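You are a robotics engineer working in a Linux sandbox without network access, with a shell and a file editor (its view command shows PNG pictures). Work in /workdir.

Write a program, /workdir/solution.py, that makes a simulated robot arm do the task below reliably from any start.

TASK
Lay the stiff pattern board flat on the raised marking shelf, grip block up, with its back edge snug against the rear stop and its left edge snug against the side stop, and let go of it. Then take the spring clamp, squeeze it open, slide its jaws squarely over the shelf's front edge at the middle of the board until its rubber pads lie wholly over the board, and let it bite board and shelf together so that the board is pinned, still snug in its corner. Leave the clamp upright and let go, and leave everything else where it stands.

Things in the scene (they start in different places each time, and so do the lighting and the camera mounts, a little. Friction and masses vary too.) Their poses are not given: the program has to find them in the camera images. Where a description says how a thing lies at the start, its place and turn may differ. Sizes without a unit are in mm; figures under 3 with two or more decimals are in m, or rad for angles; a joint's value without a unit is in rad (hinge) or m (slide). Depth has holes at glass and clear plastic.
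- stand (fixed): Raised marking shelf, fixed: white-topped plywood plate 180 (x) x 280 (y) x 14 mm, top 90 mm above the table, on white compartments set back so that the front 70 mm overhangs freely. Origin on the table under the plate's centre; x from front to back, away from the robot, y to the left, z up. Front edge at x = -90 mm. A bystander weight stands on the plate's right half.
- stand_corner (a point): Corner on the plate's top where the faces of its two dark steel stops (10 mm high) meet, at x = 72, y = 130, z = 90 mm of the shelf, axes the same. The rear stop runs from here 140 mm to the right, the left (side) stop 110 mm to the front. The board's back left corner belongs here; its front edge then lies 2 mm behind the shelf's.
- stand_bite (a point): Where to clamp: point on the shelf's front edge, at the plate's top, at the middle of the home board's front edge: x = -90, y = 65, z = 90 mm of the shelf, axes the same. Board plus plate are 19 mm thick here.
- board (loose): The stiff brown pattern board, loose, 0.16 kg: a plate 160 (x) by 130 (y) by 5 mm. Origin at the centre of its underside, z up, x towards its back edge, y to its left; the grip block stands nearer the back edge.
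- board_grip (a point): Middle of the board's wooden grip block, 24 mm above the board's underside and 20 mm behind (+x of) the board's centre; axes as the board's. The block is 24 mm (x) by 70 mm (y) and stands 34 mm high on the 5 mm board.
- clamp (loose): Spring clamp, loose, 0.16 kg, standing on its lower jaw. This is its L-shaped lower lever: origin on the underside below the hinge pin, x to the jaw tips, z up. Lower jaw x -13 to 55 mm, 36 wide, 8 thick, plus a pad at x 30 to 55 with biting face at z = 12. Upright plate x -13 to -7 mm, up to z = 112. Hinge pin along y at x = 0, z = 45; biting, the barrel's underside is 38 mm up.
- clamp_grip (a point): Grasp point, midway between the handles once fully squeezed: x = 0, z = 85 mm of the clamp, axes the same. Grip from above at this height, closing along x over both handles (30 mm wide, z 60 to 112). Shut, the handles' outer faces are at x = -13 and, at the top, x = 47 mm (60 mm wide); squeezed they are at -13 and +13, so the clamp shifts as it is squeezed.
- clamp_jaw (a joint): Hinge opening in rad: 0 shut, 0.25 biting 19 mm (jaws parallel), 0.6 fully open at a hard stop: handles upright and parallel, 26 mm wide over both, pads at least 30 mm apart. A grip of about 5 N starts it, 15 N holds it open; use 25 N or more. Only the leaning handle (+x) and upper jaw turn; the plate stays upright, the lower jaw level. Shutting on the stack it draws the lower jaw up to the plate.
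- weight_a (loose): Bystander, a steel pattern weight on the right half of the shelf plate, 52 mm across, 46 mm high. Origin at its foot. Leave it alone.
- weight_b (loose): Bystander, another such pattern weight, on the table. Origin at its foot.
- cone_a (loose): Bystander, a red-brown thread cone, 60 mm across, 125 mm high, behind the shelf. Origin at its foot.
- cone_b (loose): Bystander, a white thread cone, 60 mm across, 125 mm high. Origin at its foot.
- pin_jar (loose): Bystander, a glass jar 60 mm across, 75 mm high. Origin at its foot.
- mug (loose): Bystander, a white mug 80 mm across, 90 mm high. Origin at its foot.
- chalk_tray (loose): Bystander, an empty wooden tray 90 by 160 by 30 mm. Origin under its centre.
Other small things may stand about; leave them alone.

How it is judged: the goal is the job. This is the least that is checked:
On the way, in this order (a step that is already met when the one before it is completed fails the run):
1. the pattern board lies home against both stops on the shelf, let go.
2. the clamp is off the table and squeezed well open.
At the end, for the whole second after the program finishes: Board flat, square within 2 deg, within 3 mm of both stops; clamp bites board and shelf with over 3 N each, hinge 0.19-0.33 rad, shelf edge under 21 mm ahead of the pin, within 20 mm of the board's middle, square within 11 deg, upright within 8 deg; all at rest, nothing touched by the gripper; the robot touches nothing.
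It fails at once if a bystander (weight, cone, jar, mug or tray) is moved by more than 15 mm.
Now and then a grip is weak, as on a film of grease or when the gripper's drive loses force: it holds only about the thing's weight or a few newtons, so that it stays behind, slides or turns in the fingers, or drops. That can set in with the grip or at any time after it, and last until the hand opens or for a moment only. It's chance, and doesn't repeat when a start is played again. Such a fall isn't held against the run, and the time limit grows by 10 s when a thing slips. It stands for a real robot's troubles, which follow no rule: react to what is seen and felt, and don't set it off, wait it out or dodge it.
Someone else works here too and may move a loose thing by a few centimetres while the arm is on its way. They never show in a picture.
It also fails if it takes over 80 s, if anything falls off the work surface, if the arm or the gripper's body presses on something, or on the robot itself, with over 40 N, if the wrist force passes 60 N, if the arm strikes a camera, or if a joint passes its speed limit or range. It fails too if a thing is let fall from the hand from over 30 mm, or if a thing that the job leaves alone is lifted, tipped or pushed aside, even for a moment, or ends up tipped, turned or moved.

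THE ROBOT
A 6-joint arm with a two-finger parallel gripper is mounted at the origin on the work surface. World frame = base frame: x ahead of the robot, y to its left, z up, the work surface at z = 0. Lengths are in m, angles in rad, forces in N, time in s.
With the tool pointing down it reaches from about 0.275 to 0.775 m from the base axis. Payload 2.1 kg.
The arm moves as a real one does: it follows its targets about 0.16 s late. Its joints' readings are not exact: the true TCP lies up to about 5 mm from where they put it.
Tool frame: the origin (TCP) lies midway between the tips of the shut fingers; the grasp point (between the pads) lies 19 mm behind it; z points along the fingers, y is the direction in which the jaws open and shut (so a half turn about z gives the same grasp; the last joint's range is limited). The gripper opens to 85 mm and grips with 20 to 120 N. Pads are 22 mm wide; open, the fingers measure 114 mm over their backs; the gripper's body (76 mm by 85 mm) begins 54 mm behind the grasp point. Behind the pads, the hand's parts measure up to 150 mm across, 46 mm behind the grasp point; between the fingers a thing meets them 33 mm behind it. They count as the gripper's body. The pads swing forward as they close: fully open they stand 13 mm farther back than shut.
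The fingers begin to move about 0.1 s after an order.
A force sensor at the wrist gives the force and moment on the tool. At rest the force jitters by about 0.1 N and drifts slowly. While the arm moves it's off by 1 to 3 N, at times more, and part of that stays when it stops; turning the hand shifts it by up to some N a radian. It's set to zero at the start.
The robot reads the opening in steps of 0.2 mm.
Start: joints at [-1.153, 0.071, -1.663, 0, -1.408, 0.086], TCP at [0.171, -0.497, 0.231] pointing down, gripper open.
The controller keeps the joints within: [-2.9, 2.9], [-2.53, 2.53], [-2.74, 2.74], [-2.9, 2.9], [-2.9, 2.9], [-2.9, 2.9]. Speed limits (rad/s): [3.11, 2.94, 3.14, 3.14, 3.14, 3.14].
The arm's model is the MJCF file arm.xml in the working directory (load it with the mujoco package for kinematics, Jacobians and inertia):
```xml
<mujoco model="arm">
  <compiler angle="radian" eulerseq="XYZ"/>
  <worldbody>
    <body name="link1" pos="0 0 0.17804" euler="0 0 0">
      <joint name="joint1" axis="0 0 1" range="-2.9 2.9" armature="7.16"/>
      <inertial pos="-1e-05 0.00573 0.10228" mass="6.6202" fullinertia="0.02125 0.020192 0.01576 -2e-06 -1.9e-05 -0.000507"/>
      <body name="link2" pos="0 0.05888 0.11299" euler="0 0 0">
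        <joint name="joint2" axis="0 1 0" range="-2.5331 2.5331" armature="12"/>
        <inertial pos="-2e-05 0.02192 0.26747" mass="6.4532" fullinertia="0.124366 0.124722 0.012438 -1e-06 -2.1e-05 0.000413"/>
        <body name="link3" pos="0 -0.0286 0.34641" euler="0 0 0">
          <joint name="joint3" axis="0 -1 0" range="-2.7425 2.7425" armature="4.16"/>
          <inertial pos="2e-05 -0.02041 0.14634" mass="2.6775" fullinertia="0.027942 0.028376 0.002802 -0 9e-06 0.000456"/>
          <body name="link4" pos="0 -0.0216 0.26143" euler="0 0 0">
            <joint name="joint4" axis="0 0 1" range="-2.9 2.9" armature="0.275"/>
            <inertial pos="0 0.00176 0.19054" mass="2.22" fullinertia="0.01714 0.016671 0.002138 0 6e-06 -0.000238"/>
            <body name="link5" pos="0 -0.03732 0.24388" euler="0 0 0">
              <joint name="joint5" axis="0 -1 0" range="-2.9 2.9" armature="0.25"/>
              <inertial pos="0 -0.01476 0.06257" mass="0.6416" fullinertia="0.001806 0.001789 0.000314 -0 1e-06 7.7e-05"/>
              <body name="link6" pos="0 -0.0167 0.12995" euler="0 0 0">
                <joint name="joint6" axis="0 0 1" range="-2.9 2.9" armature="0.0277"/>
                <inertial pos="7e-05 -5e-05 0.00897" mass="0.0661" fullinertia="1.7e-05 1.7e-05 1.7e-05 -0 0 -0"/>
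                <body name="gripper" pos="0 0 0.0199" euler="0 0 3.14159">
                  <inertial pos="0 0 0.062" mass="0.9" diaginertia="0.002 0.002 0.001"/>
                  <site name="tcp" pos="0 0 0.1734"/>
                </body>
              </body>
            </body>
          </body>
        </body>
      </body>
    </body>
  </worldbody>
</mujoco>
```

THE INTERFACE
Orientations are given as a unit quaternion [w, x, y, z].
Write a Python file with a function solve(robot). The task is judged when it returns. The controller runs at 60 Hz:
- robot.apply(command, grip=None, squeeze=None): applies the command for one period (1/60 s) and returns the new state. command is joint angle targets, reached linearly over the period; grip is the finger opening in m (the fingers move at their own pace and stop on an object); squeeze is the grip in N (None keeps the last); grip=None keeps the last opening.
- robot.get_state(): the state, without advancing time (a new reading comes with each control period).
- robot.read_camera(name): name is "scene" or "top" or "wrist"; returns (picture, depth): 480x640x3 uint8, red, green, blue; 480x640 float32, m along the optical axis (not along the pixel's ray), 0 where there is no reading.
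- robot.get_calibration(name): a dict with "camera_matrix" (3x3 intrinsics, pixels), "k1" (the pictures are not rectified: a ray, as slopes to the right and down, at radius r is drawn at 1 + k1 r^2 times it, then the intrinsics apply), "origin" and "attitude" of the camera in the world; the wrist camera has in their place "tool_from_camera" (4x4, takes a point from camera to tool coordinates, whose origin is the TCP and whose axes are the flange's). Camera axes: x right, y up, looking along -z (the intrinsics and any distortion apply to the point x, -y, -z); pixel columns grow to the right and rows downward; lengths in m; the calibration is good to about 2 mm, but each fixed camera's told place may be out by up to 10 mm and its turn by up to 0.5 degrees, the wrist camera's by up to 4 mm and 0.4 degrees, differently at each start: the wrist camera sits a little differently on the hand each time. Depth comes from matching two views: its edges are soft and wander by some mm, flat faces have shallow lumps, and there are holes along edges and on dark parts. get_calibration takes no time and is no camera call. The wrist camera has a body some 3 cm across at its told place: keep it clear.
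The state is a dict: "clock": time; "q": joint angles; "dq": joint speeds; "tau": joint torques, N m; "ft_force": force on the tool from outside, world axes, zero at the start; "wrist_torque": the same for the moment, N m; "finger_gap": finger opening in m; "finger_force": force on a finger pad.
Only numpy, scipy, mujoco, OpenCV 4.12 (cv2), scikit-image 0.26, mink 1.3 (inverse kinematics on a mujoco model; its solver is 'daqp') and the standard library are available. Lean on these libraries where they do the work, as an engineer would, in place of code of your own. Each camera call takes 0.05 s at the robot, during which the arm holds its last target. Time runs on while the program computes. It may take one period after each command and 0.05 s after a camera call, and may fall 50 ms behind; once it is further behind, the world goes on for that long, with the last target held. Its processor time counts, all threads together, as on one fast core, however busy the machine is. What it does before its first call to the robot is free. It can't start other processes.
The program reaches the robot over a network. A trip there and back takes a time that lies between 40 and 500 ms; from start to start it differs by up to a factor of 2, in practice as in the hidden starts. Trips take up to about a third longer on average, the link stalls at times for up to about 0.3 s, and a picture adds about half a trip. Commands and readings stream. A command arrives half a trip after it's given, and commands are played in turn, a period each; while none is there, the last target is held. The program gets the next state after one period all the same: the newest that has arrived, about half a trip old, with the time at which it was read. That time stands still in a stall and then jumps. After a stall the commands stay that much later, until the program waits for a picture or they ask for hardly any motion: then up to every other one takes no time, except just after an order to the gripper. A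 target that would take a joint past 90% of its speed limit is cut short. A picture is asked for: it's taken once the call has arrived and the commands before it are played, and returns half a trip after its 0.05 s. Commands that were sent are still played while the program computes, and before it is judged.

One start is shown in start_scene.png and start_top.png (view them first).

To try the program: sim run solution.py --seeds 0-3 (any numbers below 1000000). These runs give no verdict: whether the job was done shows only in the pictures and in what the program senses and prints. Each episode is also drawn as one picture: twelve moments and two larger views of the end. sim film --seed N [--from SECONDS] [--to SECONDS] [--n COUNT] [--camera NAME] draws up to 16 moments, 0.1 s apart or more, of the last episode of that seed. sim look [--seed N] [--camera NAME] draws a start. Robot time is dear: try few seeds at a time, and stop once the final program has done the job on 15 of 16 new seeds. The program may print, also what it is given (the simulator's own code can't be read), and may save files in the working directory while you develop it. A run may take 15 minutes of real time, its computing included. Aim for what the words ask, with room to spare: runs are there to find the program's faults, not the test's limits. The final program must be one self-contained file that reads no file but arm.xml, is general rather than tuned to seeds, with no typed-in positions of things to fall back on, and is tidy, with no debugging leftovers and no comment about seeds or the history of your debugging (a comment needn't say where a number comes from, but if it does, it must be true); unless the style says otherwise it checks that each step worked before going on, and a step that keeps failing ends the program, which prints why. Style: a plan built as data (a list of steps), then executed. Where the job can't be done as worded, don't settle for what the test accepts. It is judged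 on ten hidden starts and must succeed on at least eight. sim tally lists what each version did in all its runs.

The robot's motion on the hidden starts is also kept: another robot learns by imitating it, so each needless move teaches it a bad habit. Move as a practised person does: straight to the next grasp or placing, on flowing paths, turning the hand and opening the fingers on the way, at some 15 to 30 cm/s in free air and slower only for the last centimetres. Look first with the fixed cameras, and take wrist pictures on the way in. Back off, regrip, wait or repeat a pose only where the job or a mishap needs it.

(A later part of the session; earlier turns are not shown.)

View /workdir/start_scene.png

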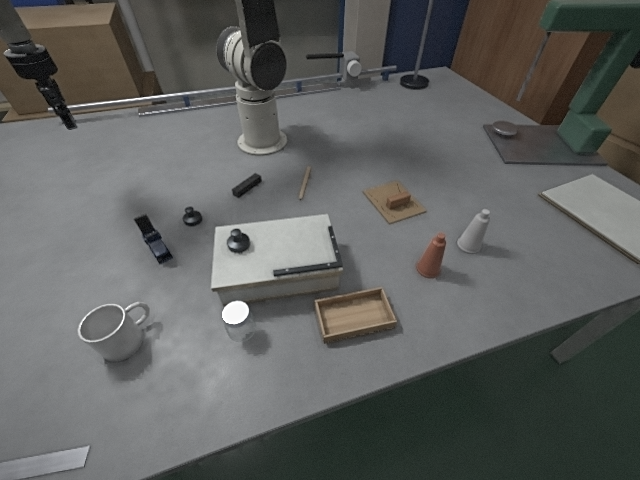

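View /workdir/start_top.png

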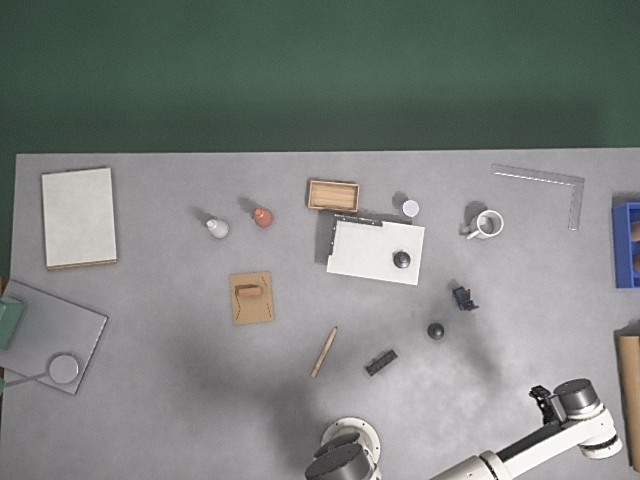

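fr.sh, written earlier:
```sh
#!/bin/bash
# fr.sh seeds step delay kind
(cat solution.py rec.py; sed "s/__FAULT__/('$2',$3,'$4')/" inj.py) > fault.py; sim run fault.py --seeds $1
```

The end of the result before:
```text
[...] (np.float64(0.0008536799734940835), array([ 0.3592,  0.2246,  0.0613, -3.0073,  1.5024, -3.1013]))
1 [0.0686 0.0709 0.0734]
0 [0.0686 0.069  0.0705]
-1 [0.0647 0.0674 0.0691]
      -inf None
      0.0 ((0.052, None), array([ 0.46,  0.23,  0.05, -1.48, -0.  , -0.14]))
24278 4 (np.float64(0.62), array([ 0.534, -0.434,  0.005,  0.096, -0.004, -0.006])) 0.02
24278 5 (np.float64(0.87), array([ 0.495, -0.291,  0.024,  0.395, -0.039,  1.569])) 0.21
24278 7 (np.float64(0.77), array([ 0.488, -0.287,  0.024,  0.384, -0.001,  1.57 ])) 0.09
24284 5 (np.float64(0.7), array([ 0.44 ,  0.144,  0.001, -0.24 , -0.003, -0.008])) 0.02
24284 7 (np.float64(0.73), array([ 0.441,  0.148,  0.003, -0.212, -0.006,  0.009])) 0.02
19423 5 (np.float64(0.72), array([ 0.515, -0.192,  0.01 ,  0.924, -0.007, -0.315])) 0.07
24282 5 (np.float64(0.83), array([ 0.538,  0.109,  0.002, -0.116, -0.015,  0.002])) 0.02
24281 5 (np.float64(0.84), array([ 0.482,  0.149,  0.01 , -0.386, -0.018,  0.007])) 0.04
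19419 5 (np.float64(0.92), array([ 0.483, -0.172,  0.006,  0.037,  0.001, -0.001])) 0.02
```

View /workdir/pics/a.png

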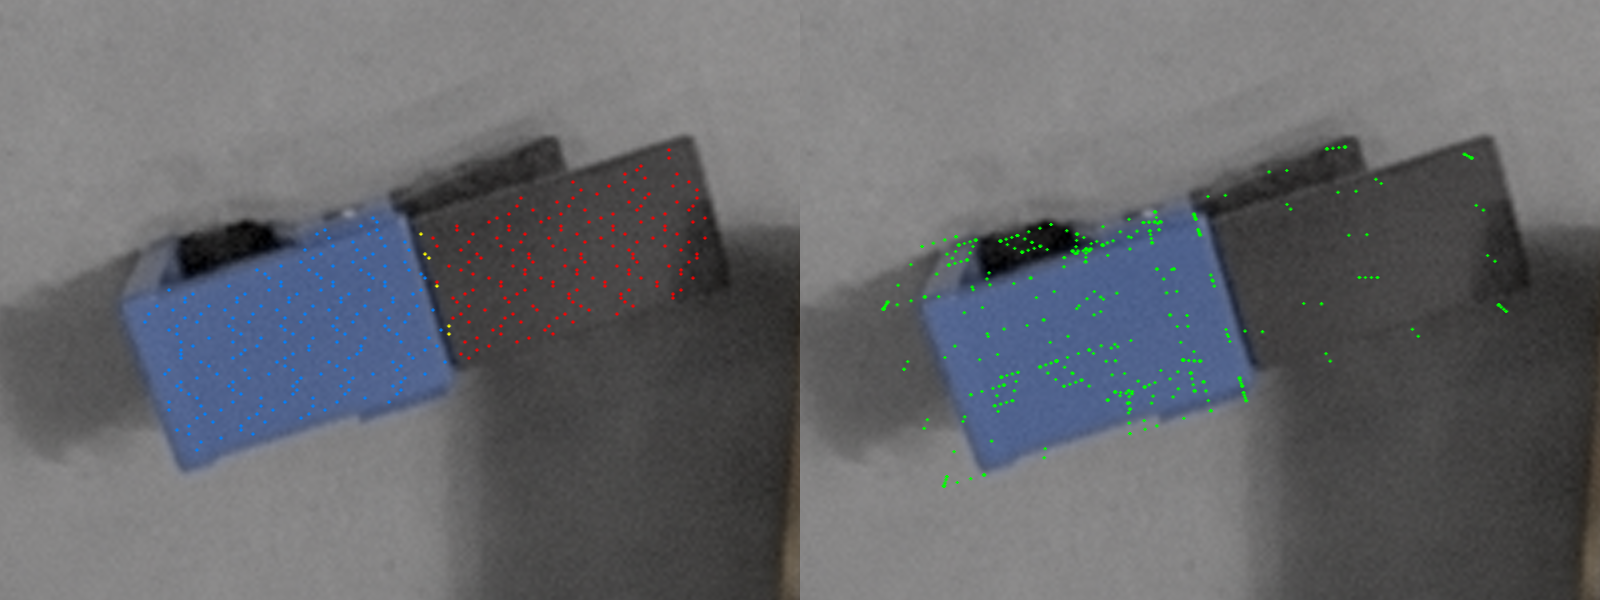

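```bash
cd /workdir && wc -l solution.py && sed -n 1,620p solution.py
```

```bash
cd /workdir && sed -n 621,1300p solution.py
```

```bash
cd /workdir && cat fr.sh; cat rec.py; ls; cat fault*.py | tail -80; sim tally
```

```text
1323 solution.py
"""Seat the pattern board in the shelf's corner and pin it with the spring clamp.

Poses are 4x4 matrices and lengths are in metres. The "hand" frame has its origin
at the TCP, x along the closing direction, y towards the wrist camera and z back
along the fingers, so that an unturned hand points straight down.
The steps are listed in PLAN, at the end of the file.
"""
from collections import Counter, namedtuple
from functools import lru_cache
from itertools import product

import cv2
import mink
import mujoco
import numpy as np
from numpy.linalg import inv, norm
from scipy import ndimage
from scipy.optimize import least_squares
from scipy.spatial import ConvexHull, cKDTree
from scipy.spatial.transform import Rotation

cv2.setNumThreads(1)

# ------------------------------------------------------------------- dimensions

MM = 0.001
PERIOD = 1 / 60
TCP_FROM_HAND = np.array([[0, 1, 0, 0], [1, 0, 0, 0], [0, 0, -1, 0], [0, 0, 0, 1.0]])
REACH = 0.85
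WRIST_RANGE = 2.85
SHOULDER, ARM_SPAN, HAND_LENGTH = np.array([0, 0, 0.291]), 0.83, 0.323      # span: shoulder to wrist, elbow bent

SHELF_HALF = np.array([0.090, 0.140])
SHELF_TOP, SHELF_UNDERSIDE, STOP_TOP = 0.090, 0.076, 0.100
OVERHANG = 0.070
CORNER = np.array([0.072, 0.130])
BITE_Y = 0.065

BOARD_HALF = np.array([0.080, 0.065])
BOARD_THICK = 0.005
BLOCK_X, BLOCK_HALF, BLOCK_HEIGHT = 0.020, np.array([0.012, 0.035]), 0.034

PIN_Z, HANDLE_X, HANDLE_TOP = 0.045, 0.013, 0.112
JAW_TIP, JAW_HALF, LOWER_PAD_Z = 0.055, 0.018, 0.012
HINGE_BITING, HINGE_OPEN = 0.25, 0.6

# The clamp as boxes: blue or black, the hinge angle at which the box stands
# square (None on the lower lever), then x range, half width and z range in mm.
CLAMP_PARTS = [
    (True, None, (-13, 55), 18, (0, 8)),
    (True, None, (-13, -7), 18, (0, 60)),
    (False, None, (30, 55), 16, (8, 12)),
    (False, HINGE_BITING, (30, 55), 15, (31, 35)),
    (True, HINGE_BITING, (7, 55), 15, (35, 43)),
    (True, None, (-13, 9), 18, (37, 53)),
    (False, None, (-7, 7), 15, (38, 51)),
    (True, HINGE_OPEN, (7, 13), 15, (42, 60)),
    (False, HINGE_OPEN, (7, 13), 15, (60, 112)),
    (False, None, (-13, -7), 15, (60, 112)),
]

WARM, BLUE = 0.07, -0.09        # limits on (red - blue) / (red + green + blue)


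class Mishap(Exception):
    """A step did not work. `resume` is the step to go on from, if not the plan's usual one."""

    def __init__(self, why, resume=None):
        super().__init__(why)
        self.resume = resume


# --------------------------------------------------------------------- geometry

def pose(x=0.0, y=0.0, z=0.0, yaw=0.0, pitch=0.0, roll=0.0):
    T = np.eye(4)
    T[:3, :3] = Rotation.from_euler("ZYX", [yaw, pitch, roll]).as_matrix()
    T[:3, 3] = x, y, z
    return T


def coordinates(T):
    """The inverse of pose()."""
    return np.array([*T[:3, 3], np.arctan2(T[1, 0], T[0, 0]),
                     -np.arcsin(np.clip(T[2, 0], -1, 1)), np.arctan2(T[2, 1], T[2, 2])])


def transform(T, points):
    return np.asarray(points) @ T[:3, :3].T + T[:3, 3]


def wrapped(angle):
    return (angle + np.pi) % (2 * np.pi) - np.pi


def tilt(T):
    return np.arccos(np.clip(T[2, 2], -1, 1))


def levelled(T):
    return pose(*coordinates(T)[:4])


def raised(T, height):
    return pose(z=height) @ T


def at_height(T, z):
    return raised(T, z - T[2, 3])


def uprighted(T):
    """T stood upright by the least turn."""
    return onto_plane(T, T[:3, 3], np.array([0.0, 0.0, 1.0]))


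def box_corners(box):
    return np.array(list(product(*np.transpose(box))))


def onto_plane(T, point, normal):
    """T turned the least that makes z the normal, with its origin dropped onto the plane."""
    turn = Rotation.align_vectors([normal], [T[:3, 2]])[0]
    out = np.eye(4)
    out[:3, :3] = turn.as_matrix() @ T[:3, :3]
    out[:3, 3] = T[:3, 3] - normal * ((T[:3, 3] - point) @ normal)
    return out


def thin(points, count):
    return points[np.linspace(0, len(points) - 1, min(count, len(points))).astype(int)]


def fit_plane(points, tolerance):
    """A point and the upward normal of the plane that holds most of the points."""
    points = thin(points, 1500).astype(float)
    a, b, c = points[np.random.default_rng(0).integers(len(points), size=(3, 60))]
    normals = np.cross(b - a, c - a)
    size = norm(normals, axis=1)
    normals, a = normals[size > 0] / size[size > 0, None], a[size > 0]
    near = np.abs(points @ normals.T - np.sum(a * normals, axis=1)) < tolerance
    inliers = near[:, near.sum(axis=0).argmax()]
    for _ in range(3):
        centre = points[inliers].mean(axis=0)
        normal = np.linalg.svd(points[inliers] - centre, full_matrices=False)[2][2]
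        inliers = np.abs((points - centre) @ normal) < tolerance
    return centre, normal * np.sign(normal[2])


def blobs(mask, least):
    count, labels, stats, _ = cv2.connectedComponentsWithStats(mask.astype(np.uint8))
    return [labels == i for i in range(1, count) if stats[i, cv2.CC_STAT_AREA] >= least]


def morph(mask, operation, size):
    kernel = cv2.getStructuringElement(cv2.MORPH_ELLIPSE, (size, size))
    return cv2.morphologyEx(mask.astype(np.uint8), operation, kernel) > 0


# ---------------------------------------------------------------------- cameras

class Lens:
    def __init__(self, calibration):
        K, self.k1 = calibration["camera_matrix"], calibration["k1"]
        self.focal, self.centre = np.diag(K)[:2], K[:2, 2]
        u = ((np.arange(640) - self.centre[0]) / self.focal[0]).astype(np.float32)
        v = ((np.arange(480) - self.centre[1]) / self.focal[1]).astype(np.float32)[:, None]
        stretch = np.ones((480, 640), np.float32)
        for _ in range(5):
            stretch = 1 + np.float32(self.k1) * (u * u + v * v) / stretch ** 2
        self.rays = np.dstack([u / stretch, -v / stretch, -np.ones_like(stretch)])

    def project(self, points):
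        slope = points[..., :2] * [-1, 1] / np.minimum(points[..., 2:], -MM)
        radius2 = np.minimum(np.sum(slope ** 2, axis=-1, keepdims=True), 2.0)
        return slope * (1 + self.k1 * radius2) * self.focal + self.centre


class View:
    """One picture: its points in the world, its brightness and how warm its colours are."""

    def __init__(self, picture, depth, lens, camera, hand=None):
        self.lens, self.depth, self.valid, self.hand = lens, depth, depth > 0, hand
        self.place(camera)
        red, green, blue = cv2.split(cv2.GaussianBlur(picture, (0, 0), 0.7).astype(np.float32) + 4)
        self.light = (red + green + blue) / 3
        self.warm = (red - blue) / (3 * self.light)
        grey = self.warm[::6, ::6][np.abs(self.warm[::6, ::6]) < 0.05]
        self.warm -= np.median(grey) if grey.size else 0.0

    def place(self, camera):
        self.camera = camera
        self.xyz = cv2.transform(self.lens.rays * self.depth[..., None], camera[:3])

    def points_in(self, frame):
        return cv2.transform(self.xyz, inv(frame)[:3])

    def pixels(self, points):
        return self.lens.project(transform(inv(self.camera), points)).astype(np.float32)

    def sample(self, image, points):
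        """The image's values where a 2-D array of world points is drawn; nan outside it."""
        return cv2.remap(image.astype(np.float32, copy=False), self.pixels(points), None,
                         cv2.INTER_LINEAR, borderValue=np.nan)

    def heights(self, frame):
        """Height above the frame's xy plane for each pixel, small holes filled."""
        z = self.points_in(frame)[..., 2] * self.valid
        weight = cv2.blur(self.valid.astype(np.float32), (7, 7))
        filled = cv2.blur(z, (7, 7)) / np.where(weight > 0.1, weight, np.nan)
        return np.where(self.valid, z, filled)

    def crisp(self):
        """Pixels whose depth is not smeared across an edge."""
        smear = cv2.morphologyEx(self.depth, cv2.MORPH_GRADIENT, np.ones((3, 3), np.uint8))
        return self.valid & (smear < 0.006)

    def off_the_fingers(self):
        x, y, z = cv2.split(self.points_in(self.hand))
        return (z < -0.002) | (np.abs(y) > 0.05) | (np.abs(x) > 0.085)


# ------------------------------------------------------------ the clamp's shape

@lru_cache(maxsize=64)
def hinged(angle):
    """The motion of the clamp's upper lever when it opens by this angle."""
    return pose(-PIN_Z * np.sin(-angle), 0, PIN_Z * (1 - np.cos(angle)), pitch=-angle)


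class ClampModel:
    """The clamp's shape, for fitting to points whose `blue` is 1, -1 (black) or 0 (unsure)."""

    def __init__(self):
        frames, halves = [], []
        for _, square, xs, half_width, zs in CLAMP_PARTS:
            frames.append(hinged(-(square or 0.0)) @ pose(np.mean(xs) * MM, 0, np.mean(zs) * MM))
            halves.append(np.array([np.ptp(xs) / 2, half_width, np.ptp(zs) / 2]) * MM)
        self.blue = np.array([part[0] for part in CLAMP_PARTS])
        self.upper = np.array([part[1] is not None for part in CLAMP_PARTS])
        self.halves, self.to_part = np.array(halves), inv(np.array(frames))
        self.corners = np.array([transform(T, box_corners([-h, h])) for T, h in zip(frames, halves)])

    def misfit(self, clamp, hinge, points, blue):
        """Each point's distance from the nearest face, more if that has the other colour."""
        levers = np.where(self.upper[:, None, None], inv(clamp @ hinged(hinge)), inv(clamp))
        T = self.to_part @ levers
        beyond = np.abs(T[:, :3, :3] @ points.T + T[:, :3, 3:]) - self.halves[..., None]
        distance = norm(np.maximum(beyond, 0), axis=1) - np.minimum(beyond.max(axis=1), 0)
        return (distance + 0.004 * np.where(self.blue[:, None], blue < 0, blue > 0)).min(axis=0)

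    def refine(self, clamp, hinge, points, blue, free):
        """Adjust the listed ones of x, y, z, yaw, pitch, roll and hinge angle."""
        def adjusted(values):
            change = np.zeros(7)
            change[free] = values
            return about @ pose(*change[:6]) @ start, hinge + change[6]

        about = pose(*points.mean(axis=0))
        start = inv(about) @ clamp
        result = least_squares(lambda v: self.misfit(*adjusted(v), points, blue), np.zeros(len(free)),
                               loss="soft_l1", f_scale=MM, max_nfev=20, ftol=2e-3,
                               x_scale=np.array([0.01] * 3 + [0.3] * 4)[free])
        return Fit(np.minimum(result.fun, 0.006).mean(), *adjusted(result.x))

    def fit(self, guesses, hinge, points, blue, free, tries, enough):
        """The best fit that is reached from the likeliest of the guessed poses."""
        def roughly(guess):
            return np.minimum(self.misfit(guess, hinge, points[::5], blue[::5]), 0.015).mean()

        fits = []
        for guess in sorted(guesses, key=roughly)[:tries]:
            fits.append(self.refine(guess, hinge, points, blue, free))
            if fits[-1].error < enough:
                break
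        return min(fits, key=lambda fit: fit.error)


Fit = namedtuple("Fit", "error pose hinge")
CLOSE_FIT, FAIR_FIT = 0.95 * MM, 1.7 * MM
CLAMP = ClampModel()
CLAMP_MIDDLE = pose(0.017, 0, 0.05)


# ------------------------------------------------- the scene from the top camera

def overhead_view(robot, lens):
    """A picture from the top camera, its pose corrected so that the table lies at z = 0."""
    calibration = robot.get_calibration("top")
    camera = pose(*calibration["origin"])
    camera[:3, :3] = Rotation.from_quat(calibration["attitude"], scalar_first=True).as_matrix()
    view = View(*robot.read_camera("top"), lens, camera)
    points = view.xyz[::4, ::4][view.valid[::4, ::4]]
    table = points[(np.abs(points[:, 2]) < 0.03) & (norm(points[:, :2], axis=1) < REACH)]
    level = inv(onto_plane(pose(*camera[:2, 3]), *fit_plane(table, 0.015))) @ camera
    level[:2, 3] = camera[:2, 3]
    view.place(level)
    x, y, z = cv2.split(view.xyz)
    radius = np.hypot(x, y)
    view.valid = view.valid & (x > 0) & (radius > 0.2) & (radius < REACH) & (z < 0.17)
    view.valid &= ~morph((view.depth > 0) & (z > 0.19), cv2.MORPH_DILATE, 21)
    return view


def find_rectangle(view, mask, half, name):
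    """The level pose of the blob most like a rectangle of this size, x away from the robot."""
    found = []
    for blob in blobs(mask, 300):
        centre, size, degrees = cv2.minAreaRect(view.xyz[blob & view.valid][:, :2].copy())
        for sides, yaw in ((size, np.radians(degrees)), (size[::-1], np.radians(degrees + 90))):
            found.append((np.abs(sides - 2 * half).sum(), *centre, wrapped(2 * yaw) / 2))
    if not found or min(found)[0] > 0.07:
        raise Mishap(f"the top camera does not show the {name}")
    _, x, y, yaw = min(found)
    return pose(x, y, yaw=yaw)


def spot_shelf(view):
    high = morph(view.valid & (view.xyz[..., 2] > 0.06), cv2.MORPH_CLOSE, 3)
    return find_rectangle(view, morph(high, cv2.MORPH_OPEN, 21), SHELF_HALF, "shelf")


def spot_board(view):
    brown = morph(view.valid & (view.warm > WARM), cv2.MORPH_CLOSE, 5)
    return find_rectangle(view, morph(brown, cv2.MORPH_OPEN, 21), BOARD_HALF, "board")


def spot_clamp(view, shelf):
    """The clamp's rough pose: the turn at which a drawing of it best matches the picture."""
    beside_shelf = np.any(np.abs(view.points_in(shelf)[..., :2]) > SHELF_HALF - 0.004, axis=2)
    bluish = view.valid & (view.warm < 0.35 * BLUE) & (beside_shelf | (view.warm < BLUE))
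    dark = view.valid & (view.light < 0.7 * np.median(view.light[view.valid])) & beside_shelf
    tall = morph(dark & (view.xyz[..., 2] > 0.05), cv2.MORPH_DILATE, 9)
    evidence = cv2.GaussianBlur((bluish * view.warm ** 2 * (1 + 4 * tall)).astype(np.float32), (0, 0), 4)
    _, strength, _, (u, v) = cv2.minMaxLoc(evidence)
    if strength < 0.05 * BLUE ** 2:
        raise Mishap("the top camera does not show the clamp")
    window = np.s_[max(v - 8, 0):v + 9, max(u - 8, 0):u + 9]
    x, y, _ = view.xyz[window][bluish[window]].mean(axis=0)
    print("  clamp evidence", strength / BLUE ** 2)
    half, slack, zoom = 22, 7, 4
    centre = view.pixels(np.array([x, y, 0.05]))
    light, warm = (cv2.getRectSubPix(image, (2 * (half + slack) + 1,) * 2, tuple(map(float, centre)))
                   for image in (view.light, view.warm))
    dark = np.clip(2 - 2 * light / np.percentile(light, 60), 0, 1)
    seen = np.dstack([dark, np.clip(warm / (2 * BLUE), 0, 1)]).astype(np.float32)
    matches = []
    for yaw in np.radians(np.arange(-60, 61, 6)):
        clamp = pose(x, y, yaw=yaw) @ pose(-CLAMP_MIDDLE[0, 3])
        drawing = np.zeros(((2 * half + 1) * zoom,) * 2 + (2,), np.float32)
        for corners, blue in zip(CLAMP.corners, CLAMP.blue):
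            outline = (view.pixels(transform(clamp, corners)) - centre + half + 0.5) * zoom
            cv2.fillConvexPoly(drawing, cv2.convexHull(outline.astype(np.int32)), (1, float(blue)))
        drawing = cv2.resize(drawing, None, fx=1 / zoom, fy=1 / zoom, interpolation=cv2.INTER_AREA)
        error, _, at, _ = cv2.minMaxLoc(cv2.matchTemplate(seen, drawing, cv2.TM_SQDIFF))
        pixel_size = (view.camera[2, 3] - 0.05) / view.lens.focal[0]
        shift = view.camera[:2, :2] @ ((np.array(at) - slack) * [1, -1] * pixel_size)
        matches.append((error, pose(*shift) @ clamp))
    return min(matches, key=lambda match: match[0])[1]


def spot_obstacles(view, shelf, clamp):
    """Points (x, y, top) on what stands about. Far depth blurs tops, so they are rounded up."""
    valid = view.valid[::2, ::2]
    points, light, warm = (image[::2, ::2][valid] for image in (view.xyz, view.light, view.warm))
    z = cv2.medianBlur(view.xyz[..., 2] * view.valid, 3)[::2, ::2][valid]
    on_shelf = np.all(np.abs(transform(inv(shelf), points)[:, :2]) < SHELF_HALF + 0.012, axis=1)
    on_clamp = norm(transform(inv(clamp @ CLAMP_MIDDLE), points)[:, :2], axis=1) < 0.052
    flat_thing = (warm > 0.6 * WARM) | (light < 0.5 * np.median(light))
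    top = np.select([on_clamp, z > 0.11, on_shelf, z > 0.055, z > 0.022, flat_thing],
                    [0, 0.14, 0, 0.115, 0.05, 0.015], 0)
    return np.column_stack([points[:, :2], top])[top > 0]


# ----------------------------------------------- the scene from the wrist camera

def table_plane(view):
    """A frame on the table's surface as this picture shows it."""
    points = view.xyz[::4, ::4][view.valid[::4, ::4]]
    points = points[np.abs(points[:, 2]) < 0.015]
    if len(points) < 300:
        raise Mishap("the wrist camera does not show the table")
    return onto_plane(pose(), *fit_plane(points, 1.5 * MM))


def silhouette(view, top, start, end, outward, thickness):
    """A slab's edge as drawn: its lower edge, if the camera sees the slab's side."""
    eye = transform(inv(top), view.camera[:3, 3])
    z = -thickness if (eye[:2] - start) @ outward > 0 else 0.0
    return (*start, z), (*end, z), outward


def fit_outline(view, frame, edges, reach, visible, may_turn=True, may_swell=False):
    """Slide and turn the frame in its plane until its edges lie on the picture's; or None.

    An edge is (start, end, outward direction, image, least drop): the image falls
    outwards across it by at least that much per millimetre. With `may_swell` the
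    whole outline may be drawn a little too large or too small.
    """
    step = 0.5 * MM
    offsets = np.arange(-reach, reach + step / 2, step)
    visible = visible.astype(np.float32)
    spots, normals, shifts = [], [], []
    for start, end, outward, image, least in edges:
        along = np.linspace(start, end, int(norm(np.subtract(end, start)) / (1.5 * MM)))
        grid = transform(frame, along[:, None] + offsets[:, None] * [*outward, 0])
        values = np.where(view.sample(visible, grid) > 0.99, view.sample(image, grid), np.nan)
        drop = -ndimage.gaussian_filter1d(values, 1.0, axis=1, order=1, truncate=2.5) * MM / step
        drop = np.pad(drop, ((0, 0), (1, 1)), constant_values=np.nan)
        best = np.clip(np.nan_to_num(drop, nan=-1).argmax(axis=1), 1, len(offsets))
        before, peak, after = (drop[np.arange(len(along)), best + i] for i in (-1, 0, 1))
        good = (peak > least) & (before + after < 2 * peak)
        if reach < 0.02:        # the guess is close, so skip the stretches that it puts out of sight
            good &= ~np.isnan(values[:, np.abs(offsets) < 2 * MM]).any(axis=1)
        before, peak, after = before[good], peak[good], after[good]
        shifts += list(offsets[best[good] - 1] + step / 2 * (before - after) / (before - 2 * peak + after))
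        spots += list(along[good, :2])
        normals += [outward] * good.sum()
    spots, normals, shifts = np.array(spots), np.array(normals, float), np.array(shifts)
    if len(shifts) < 25 or np.abs(normals).sum(axis=0).min() < 4:
        return None
    lever = spots[:, 0] * normals[:, 1] - spots[:, 1] * normals[:, 0]
    effect = np.vstack([np.c_[normals, may_turn * lever, np.full(len(lever), may_swell)], [0, 0, 0, 2]])
    shifts = np.append(shifts, 0.0)
    x, y, yaw, _ = least_squares(lambda p: effect @ p - shifts, np.zeros(4), lambda p: effect.copy(),
                                 loss="soft_l1", f_scale=0.2 * MM, x_scale=[MM, MM, 0.01, MM]).x
    return frame @ pose(x, y, yaw=yaw)


def measure_shelf(view, guess):
    """The bare shelf's pose from its top face, its outline and the faces of its stops."""
    table = table_plane(view)
    top = onto_plane(guess, table[:3, 3], table[:3, 2]) @ pose(z=SHELF_TOP)
    z = view.points_in(top)[..., 2]
    plate = morph(view.valid & (np.abs(z) < 0.003) & (view.warm < WARM), cv2.MORPH_ERODE, 3)
    if plate.sum() > 300:
        top = top @ pose(z=np.median(z[plate]))
    height, stop = view.heights(top), STOP_TOP - SHELF_TOP
    visible = ~((height > stop + 0.004) | ((height > 0.002) & (view.warm > WARM)))
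    (front, left), (cx, cy) = SHELF_HALF * [-1, 1], CORNER
    rim = [silhouette(view, top, *edge, SHELF_TOP - SHELF_UNDERSIDE)
           for edge in (((front, 0.01 - left), (front, left - 0.003), (-1, 0)),
                        ((front + 0.003, left), (cx - 0.115, left), (0, 1)))]

    def stops(rear_z, side_z):
        return [((cx, cy - 0.135, rear_z), (cx, cy - 0.008, rear_z), (1, 0)),
                ((cx - 0.105, cy, side_z), (cx - 0.008, cy, side_z), (0, 1))]

    on_plate, off_stop = np.clip(height / 0.02, -2, -1), -np.clip(height / stop, 0, 1)
    by_depth = ([(*edge, on_plate, 0.15) for edge in rim]
                + [(*edge, off_stop, 0.12) for edge in stops(stop / 2, stop / 2)])
    for reach in (0.024, 0.006):
        top = fit_outline(view, top, by_depth, reach, visible)
        if top is None:
            raise Mishap("the wrist camera does not show the shelf's edges")
    eye, brightness = transform(inv(top), view.camera[:3, 3]), np.log(view.light)
    by_light = [(*edge, brightness, 0.08) for edge in rim + stops(stop * (eye[0] > cx), stop * (eye[1] > cy))]
    sharp = fit_outline(view, top, by_depth + by_light, 0.004, visible)
    return (top if sharp is None else sharp) @ pose(z=-SHELF_TOP)


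def track_shelf(view, shelf):
    """The shelf's place by the stretches of its rim that the seated board leaves bare."""
    top = shelf @ pose(z=SHELF_TOP)
    (front, left), (cx, cy) = SHELF_HALF * [-1, 1], CORNER
    rim = [((front, 0.01 - left), (front, cy - 2 * BOARD_HALF[1] - 0.006), (-1, 0)),
           ((front, cy + 0.001), (front, left - 0.001), (-1, 0)),
           ((front + 0.003, left), (cx - 0.115, left), (0, 1))]
    brightness = np.log(view.light)
    edges = [(*silhouette(view, top, *edge, SHELF_TOP - SHELF_UNDERSIDE), brightness, 0.04) for edge in rim]
    found = fit_outline(view, top, edges, 0.005, ~(view.heights(top) > 0.008), may_turn=False)
    return shelf if found is None else found @ pose(z=-SHELF_TOP)


def track_board(view, expected, reaches=(0.012, 0.004)):
    """The board's pose from its top face and outline, if it is near the expected one; or None."""
    top = expected @ pose(z=BOARD_THICK)
    x, y, z = cv2.split(view.points_in(top))
    face = view.valid & (view.warm > WARM) & (np.abs(z) < 0.012)
    face &= (np.abs(x) < BOARD_HALF[0]) & (np.abs(y) < BOARD_HALF[1])
    if face.sum() < 3000:
        return None
    top = onto_plane(top, *fit_plane(view.xyz[face], MM))
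    visible = ~morph(morph(view.heights(top) > 0.0025, cv2.MORPH_OPEN, 3), cv2.MORPH_DILATE, 11)
    colour = view.warm * view.light / np.median(view.light[face])
    hx, hy = BOARD_HALF
    edges = [(*silhouette(view, top, *edge, BOARD_THICK), colour, 0.015) for side in (-1, 1)
             for edge in (((side * hx, 0.004 - hy), (side * hx, hy - 0.004), (side, 0)),
                          ((0.004 - hx, side * hy), (hx - 0.004, side * hy), (0, side)))]
    for reach in reaches:
        top = fit_outline(view, top, edges, reach, visible, may_swell=True)
        if top is None:
            return None
    return top @ pose(z=-BOARD_THICK)


def match_board(view, blob):
    """The board's rough pose if this brown blob is a plate with a grip block on it, else None."""
    points = view.xyz[blob & view.valid]
    centre, normal = fit_plane(points, 1.5 * MM)
    plane = onto_plane(pose(*centre), centre, normal)
    cell, span, slack = 3 * MM, 58, 20
    axis = np.arange(-span, span + 1) * cell
    grid = np.dstack([*np.meshgrid(axis, axis), np.zeros((len(axis),) * 2)])
    height = view.sample(view.heights(plane), transform(plane, grid))
    brown = view.sample(view.warm, transform(plane, grid)) > WARM
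    plate = (brown & (np.abs(height) < 0.003)) * 1.0 - ((height < -0.004) | (~brown & (height < 0.003)))
    local = transform(inv(plane), points)
    tops = local[np.abs(local[:, 2] - BLOCK_HEIGHT) < 0.004]
    bins = np.append(axis, axis[-1] + cell) - cell / 2
    block = np.histogram2d(tops[:, 1], tops[:, 0], [bins, bins])[0] > 2
    seen = np.dstack([plate, 3.0 * block]).astype(np.float32)

    x, y = np.abs(grid[slack:-slack, slack:-slack, :2]).transpose(2, 0, 1)
    from_block = np.abs(grid[slack:-slack, slack:-slack, 0] - BLOCK_X)
    model = np.dstack([((x < BOARD_HALF[0]) & (y < BOARD_HALF[1]))
                       - 0.5 * ((x < BOARD_HALF[0] + 0.009) & (y < BOARD_HALF[1] + 0.009)),
                       0.5 * ((from_block < BLOCK_HALF[0]) & (y < BLOCK_HALF[1]))]).astype(np.float32)
    matches = []
    for degrees in range(0, 360, 8):
        turn = cv2.getRotationMatrix2D((span - slack,) * 2, -degrees, 1)
        turned = cv2.warpAffine(model, turn, model.shape[:2])
        _, score, _, at = cv2.minMaxLoc(cv2.matchTemplate(seen, turned, cv2.TM_CCORR))
        matches.append((score, *(np.array(at) - slack) * cell, -BOARD_THICK, np.radians(degrees)))
    score, *where = max(matches)
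    on_block = np.abs(transform(inv(pose(*where)), tops)[:, :2] - [BLOCK_X, 0]) < BLOCK_HALF + 0.006
    if score < 0.35 * np.sum(np.maximum(model, 0) * [1, 3]) or np.all(on_block, axis=1).sum() < 150:
        return None
    return plane @ pose(*where)


def measure_board(view):
    """The board's pose wherever it is in the picture, or None."""
    brown = morph(view.warm > WARM, cv2.MORPH_OPEN, 5)
    for blob in sorted(blobs(brown, 4000), key=np.sum, reverse=True):
        rough = match_board(view, blob) if (blob & view.valid).sum() > 2000 else None
        if rough is not None:
            return track_board(view, rough)
    return None


def clamp_points(view, shelf, table):
    """Points on the blue thing in the picture and their colours, as ClampModel takes them; or None."""
    x, y, z = cv2.split(view.points_in(shelf))
    on_shelf = ((np.abs(x) < SHELF_HALF[0] + 0.003) & (np.abs(y) < SHELF_HALF[1] + 0.003)
                & (z < SHELF_TOP + BOARD_THICK + 0.003)
                & ((z > SHELF_UNDERSIDE - 0.002) | (x > OVERHANG - SHELF_HALF[0] - 0.004)))
    usual = np.median(view.light[::4, ::4])
    glare = cv2.blur(view.warm, (5, 5)) < 0.25 * BLUE
    region = (view.crisp() & ~on_shelf & view.off_the_fingers() & (view.points_in(table)[..., 2] > 0.004)
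              & (glare | (view.light < 1.1 * usual)) & (view.warm < WARM))
    blue = (morph(view.warm < BLUE, cv2.MORPH_OPEN, 3) & (view.light > 25))[region]
    black = ((view.warm > 0.4 * BLUE) & (view.light < 0.6 * usual))[region]
    if blue.sum() < 60:
        return None
    points, cell, span = view.xyz[region].astype(float), 0.005, 24
    cells = np.round((points - np.median(points[blue], axis=0)) / cell).astype(int) + span
    near = np.all((cells >= 0) & (cells <= 2 * span), axis=1)
    points, blue, black, cells = points[near], blue[near], black[near], tuple(cells[near].T)
    filled = np.zeros((2 * span + 1,) * 3, bool)
    filled[cells] = True
    cluster = ndimage.label(filled, np.ones((3, 3, 3)))[0][cells]
    blue_count = np.bincount(cluster, blue, minlength=1)
    chosen = blue_count[cluster] > 0.05 * blue_count.max()
    if (blue & chosen).sum() < 60:
        return None
    return thin(points[chosen], 400), thin(blue[chosen] * 1 - black[chosen], 400)


def measure_loose_clamp(view, shelf):
    """The fit of the shut clamp, standing on the table or fallen over; or None."""
    table = table_plane(view)
    seen = clamp_points(view, shelf, table)
    if seen is None:
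        return None
    points, blue = transform(inv(table), seen[0]), seen[1]

    def resting(attitude, floor, anchor, place, offsets):
        """Guesses at all turns, with the clamp's point `anchor` over or near the place."""
        lying = attitude @ pose(*-np.array(anchor))
        lying = raised(lying, floor - transform(lying, CLAMP.corners)[..., 2].min())
        turns = [pose(yaw=yaw) @ lying for yaw in np.radians(np.arange(0, 360, 18))]
        shifts = [pose(*place[:2] + offset) for offset in product(offsets, offsets)]
        return [shift @ turn for shift, turn in product(shifts, turns)]

    standing = resting(pose(), 0.0, (0.02, 0, 0), np.median(points, axis=0), [0.0])
    best = CLAMP.fit(standing, 0.0, points, blue, [0, 1, 3], 3, CLOSE_FIT)
    floor = SHELF_TOP if np.percentile(points[:, 2], 10) > SHELF_TOP else 0.0
    for pitch, roll in ((0, 0), (0, 90), (0, -90), (-90, 0), (95, 0)):
        if best.error < (1.15 * MM if tilt(best.pose) < 0.1 else 0.8 * MM):
            break
        guesses = resting(pose(pitch=np.radians(pitch), roll=np.radians(roll)), floor,
                          (0.016, 0, 0.026), points[blue > 0].mean(axis=0), [-0.01, 0.0, 0.01])
        fit = CLAMP.fit(guesses, 0.0, points, blue, [0, 1, 3], 4, CLOSE_FIT)
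        if fit.error > CLOSE_FIT:
            fit = CLAMP.refine(fit.pose, 0.0, points, blue, list(range(6)))
        if -0.006 < transform(fit.pose, CLAMP.corners)[..., 2].min() - floor < 0.015:
            best = min(best, fit, key=lambda fit: fit.error)
    return best._replace(pose=table @ best.pose) if best.error < FAIR_FIT else None


def track_clamp(view, shelf, expected, hinge, hinge_known=False):
    """The fit of the clamp in the fingers or on the shelf's edge, near where expected; or None."""
    seen = clamp_points(view, shelf, raised(shelf, 0.015))
    if seen is None:
        return None
    tips = pose(z=HANDLE_TOP - 0.015)
    guesses = [expected @ tips @ pose(z=z, pitch=pitch, roll=roll) @ inv(tips)
               for z, pitch, roll in product((0, 0.006, -0.008, -0.016), (0, -0.15, 0.15), (0, -0.3, 0.3))]
    guesses += [expected @ pose(x) for x in (-0.01, -0.02, -0.03)]
    best = CLAMP.fit(guesses, hinge, *seen, list(range(6)), 6, 0.75 * MM)
    if best.error > CLOSE_FIT and not hinge_known:
        best = CLAMP.refine(best.pose, hinge, *seen, list(range(7)))
    return best if best.error < FAIR_FIT else None


# ---------------------------------------------------------------------- the arm

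FAST, BRISK, SLOW = 0.28, 0.16, 0.03        # speeds in m/s
TURN_RADIUS = 0.15                          # a turn of 1 rad takes as long as a move of this length
```

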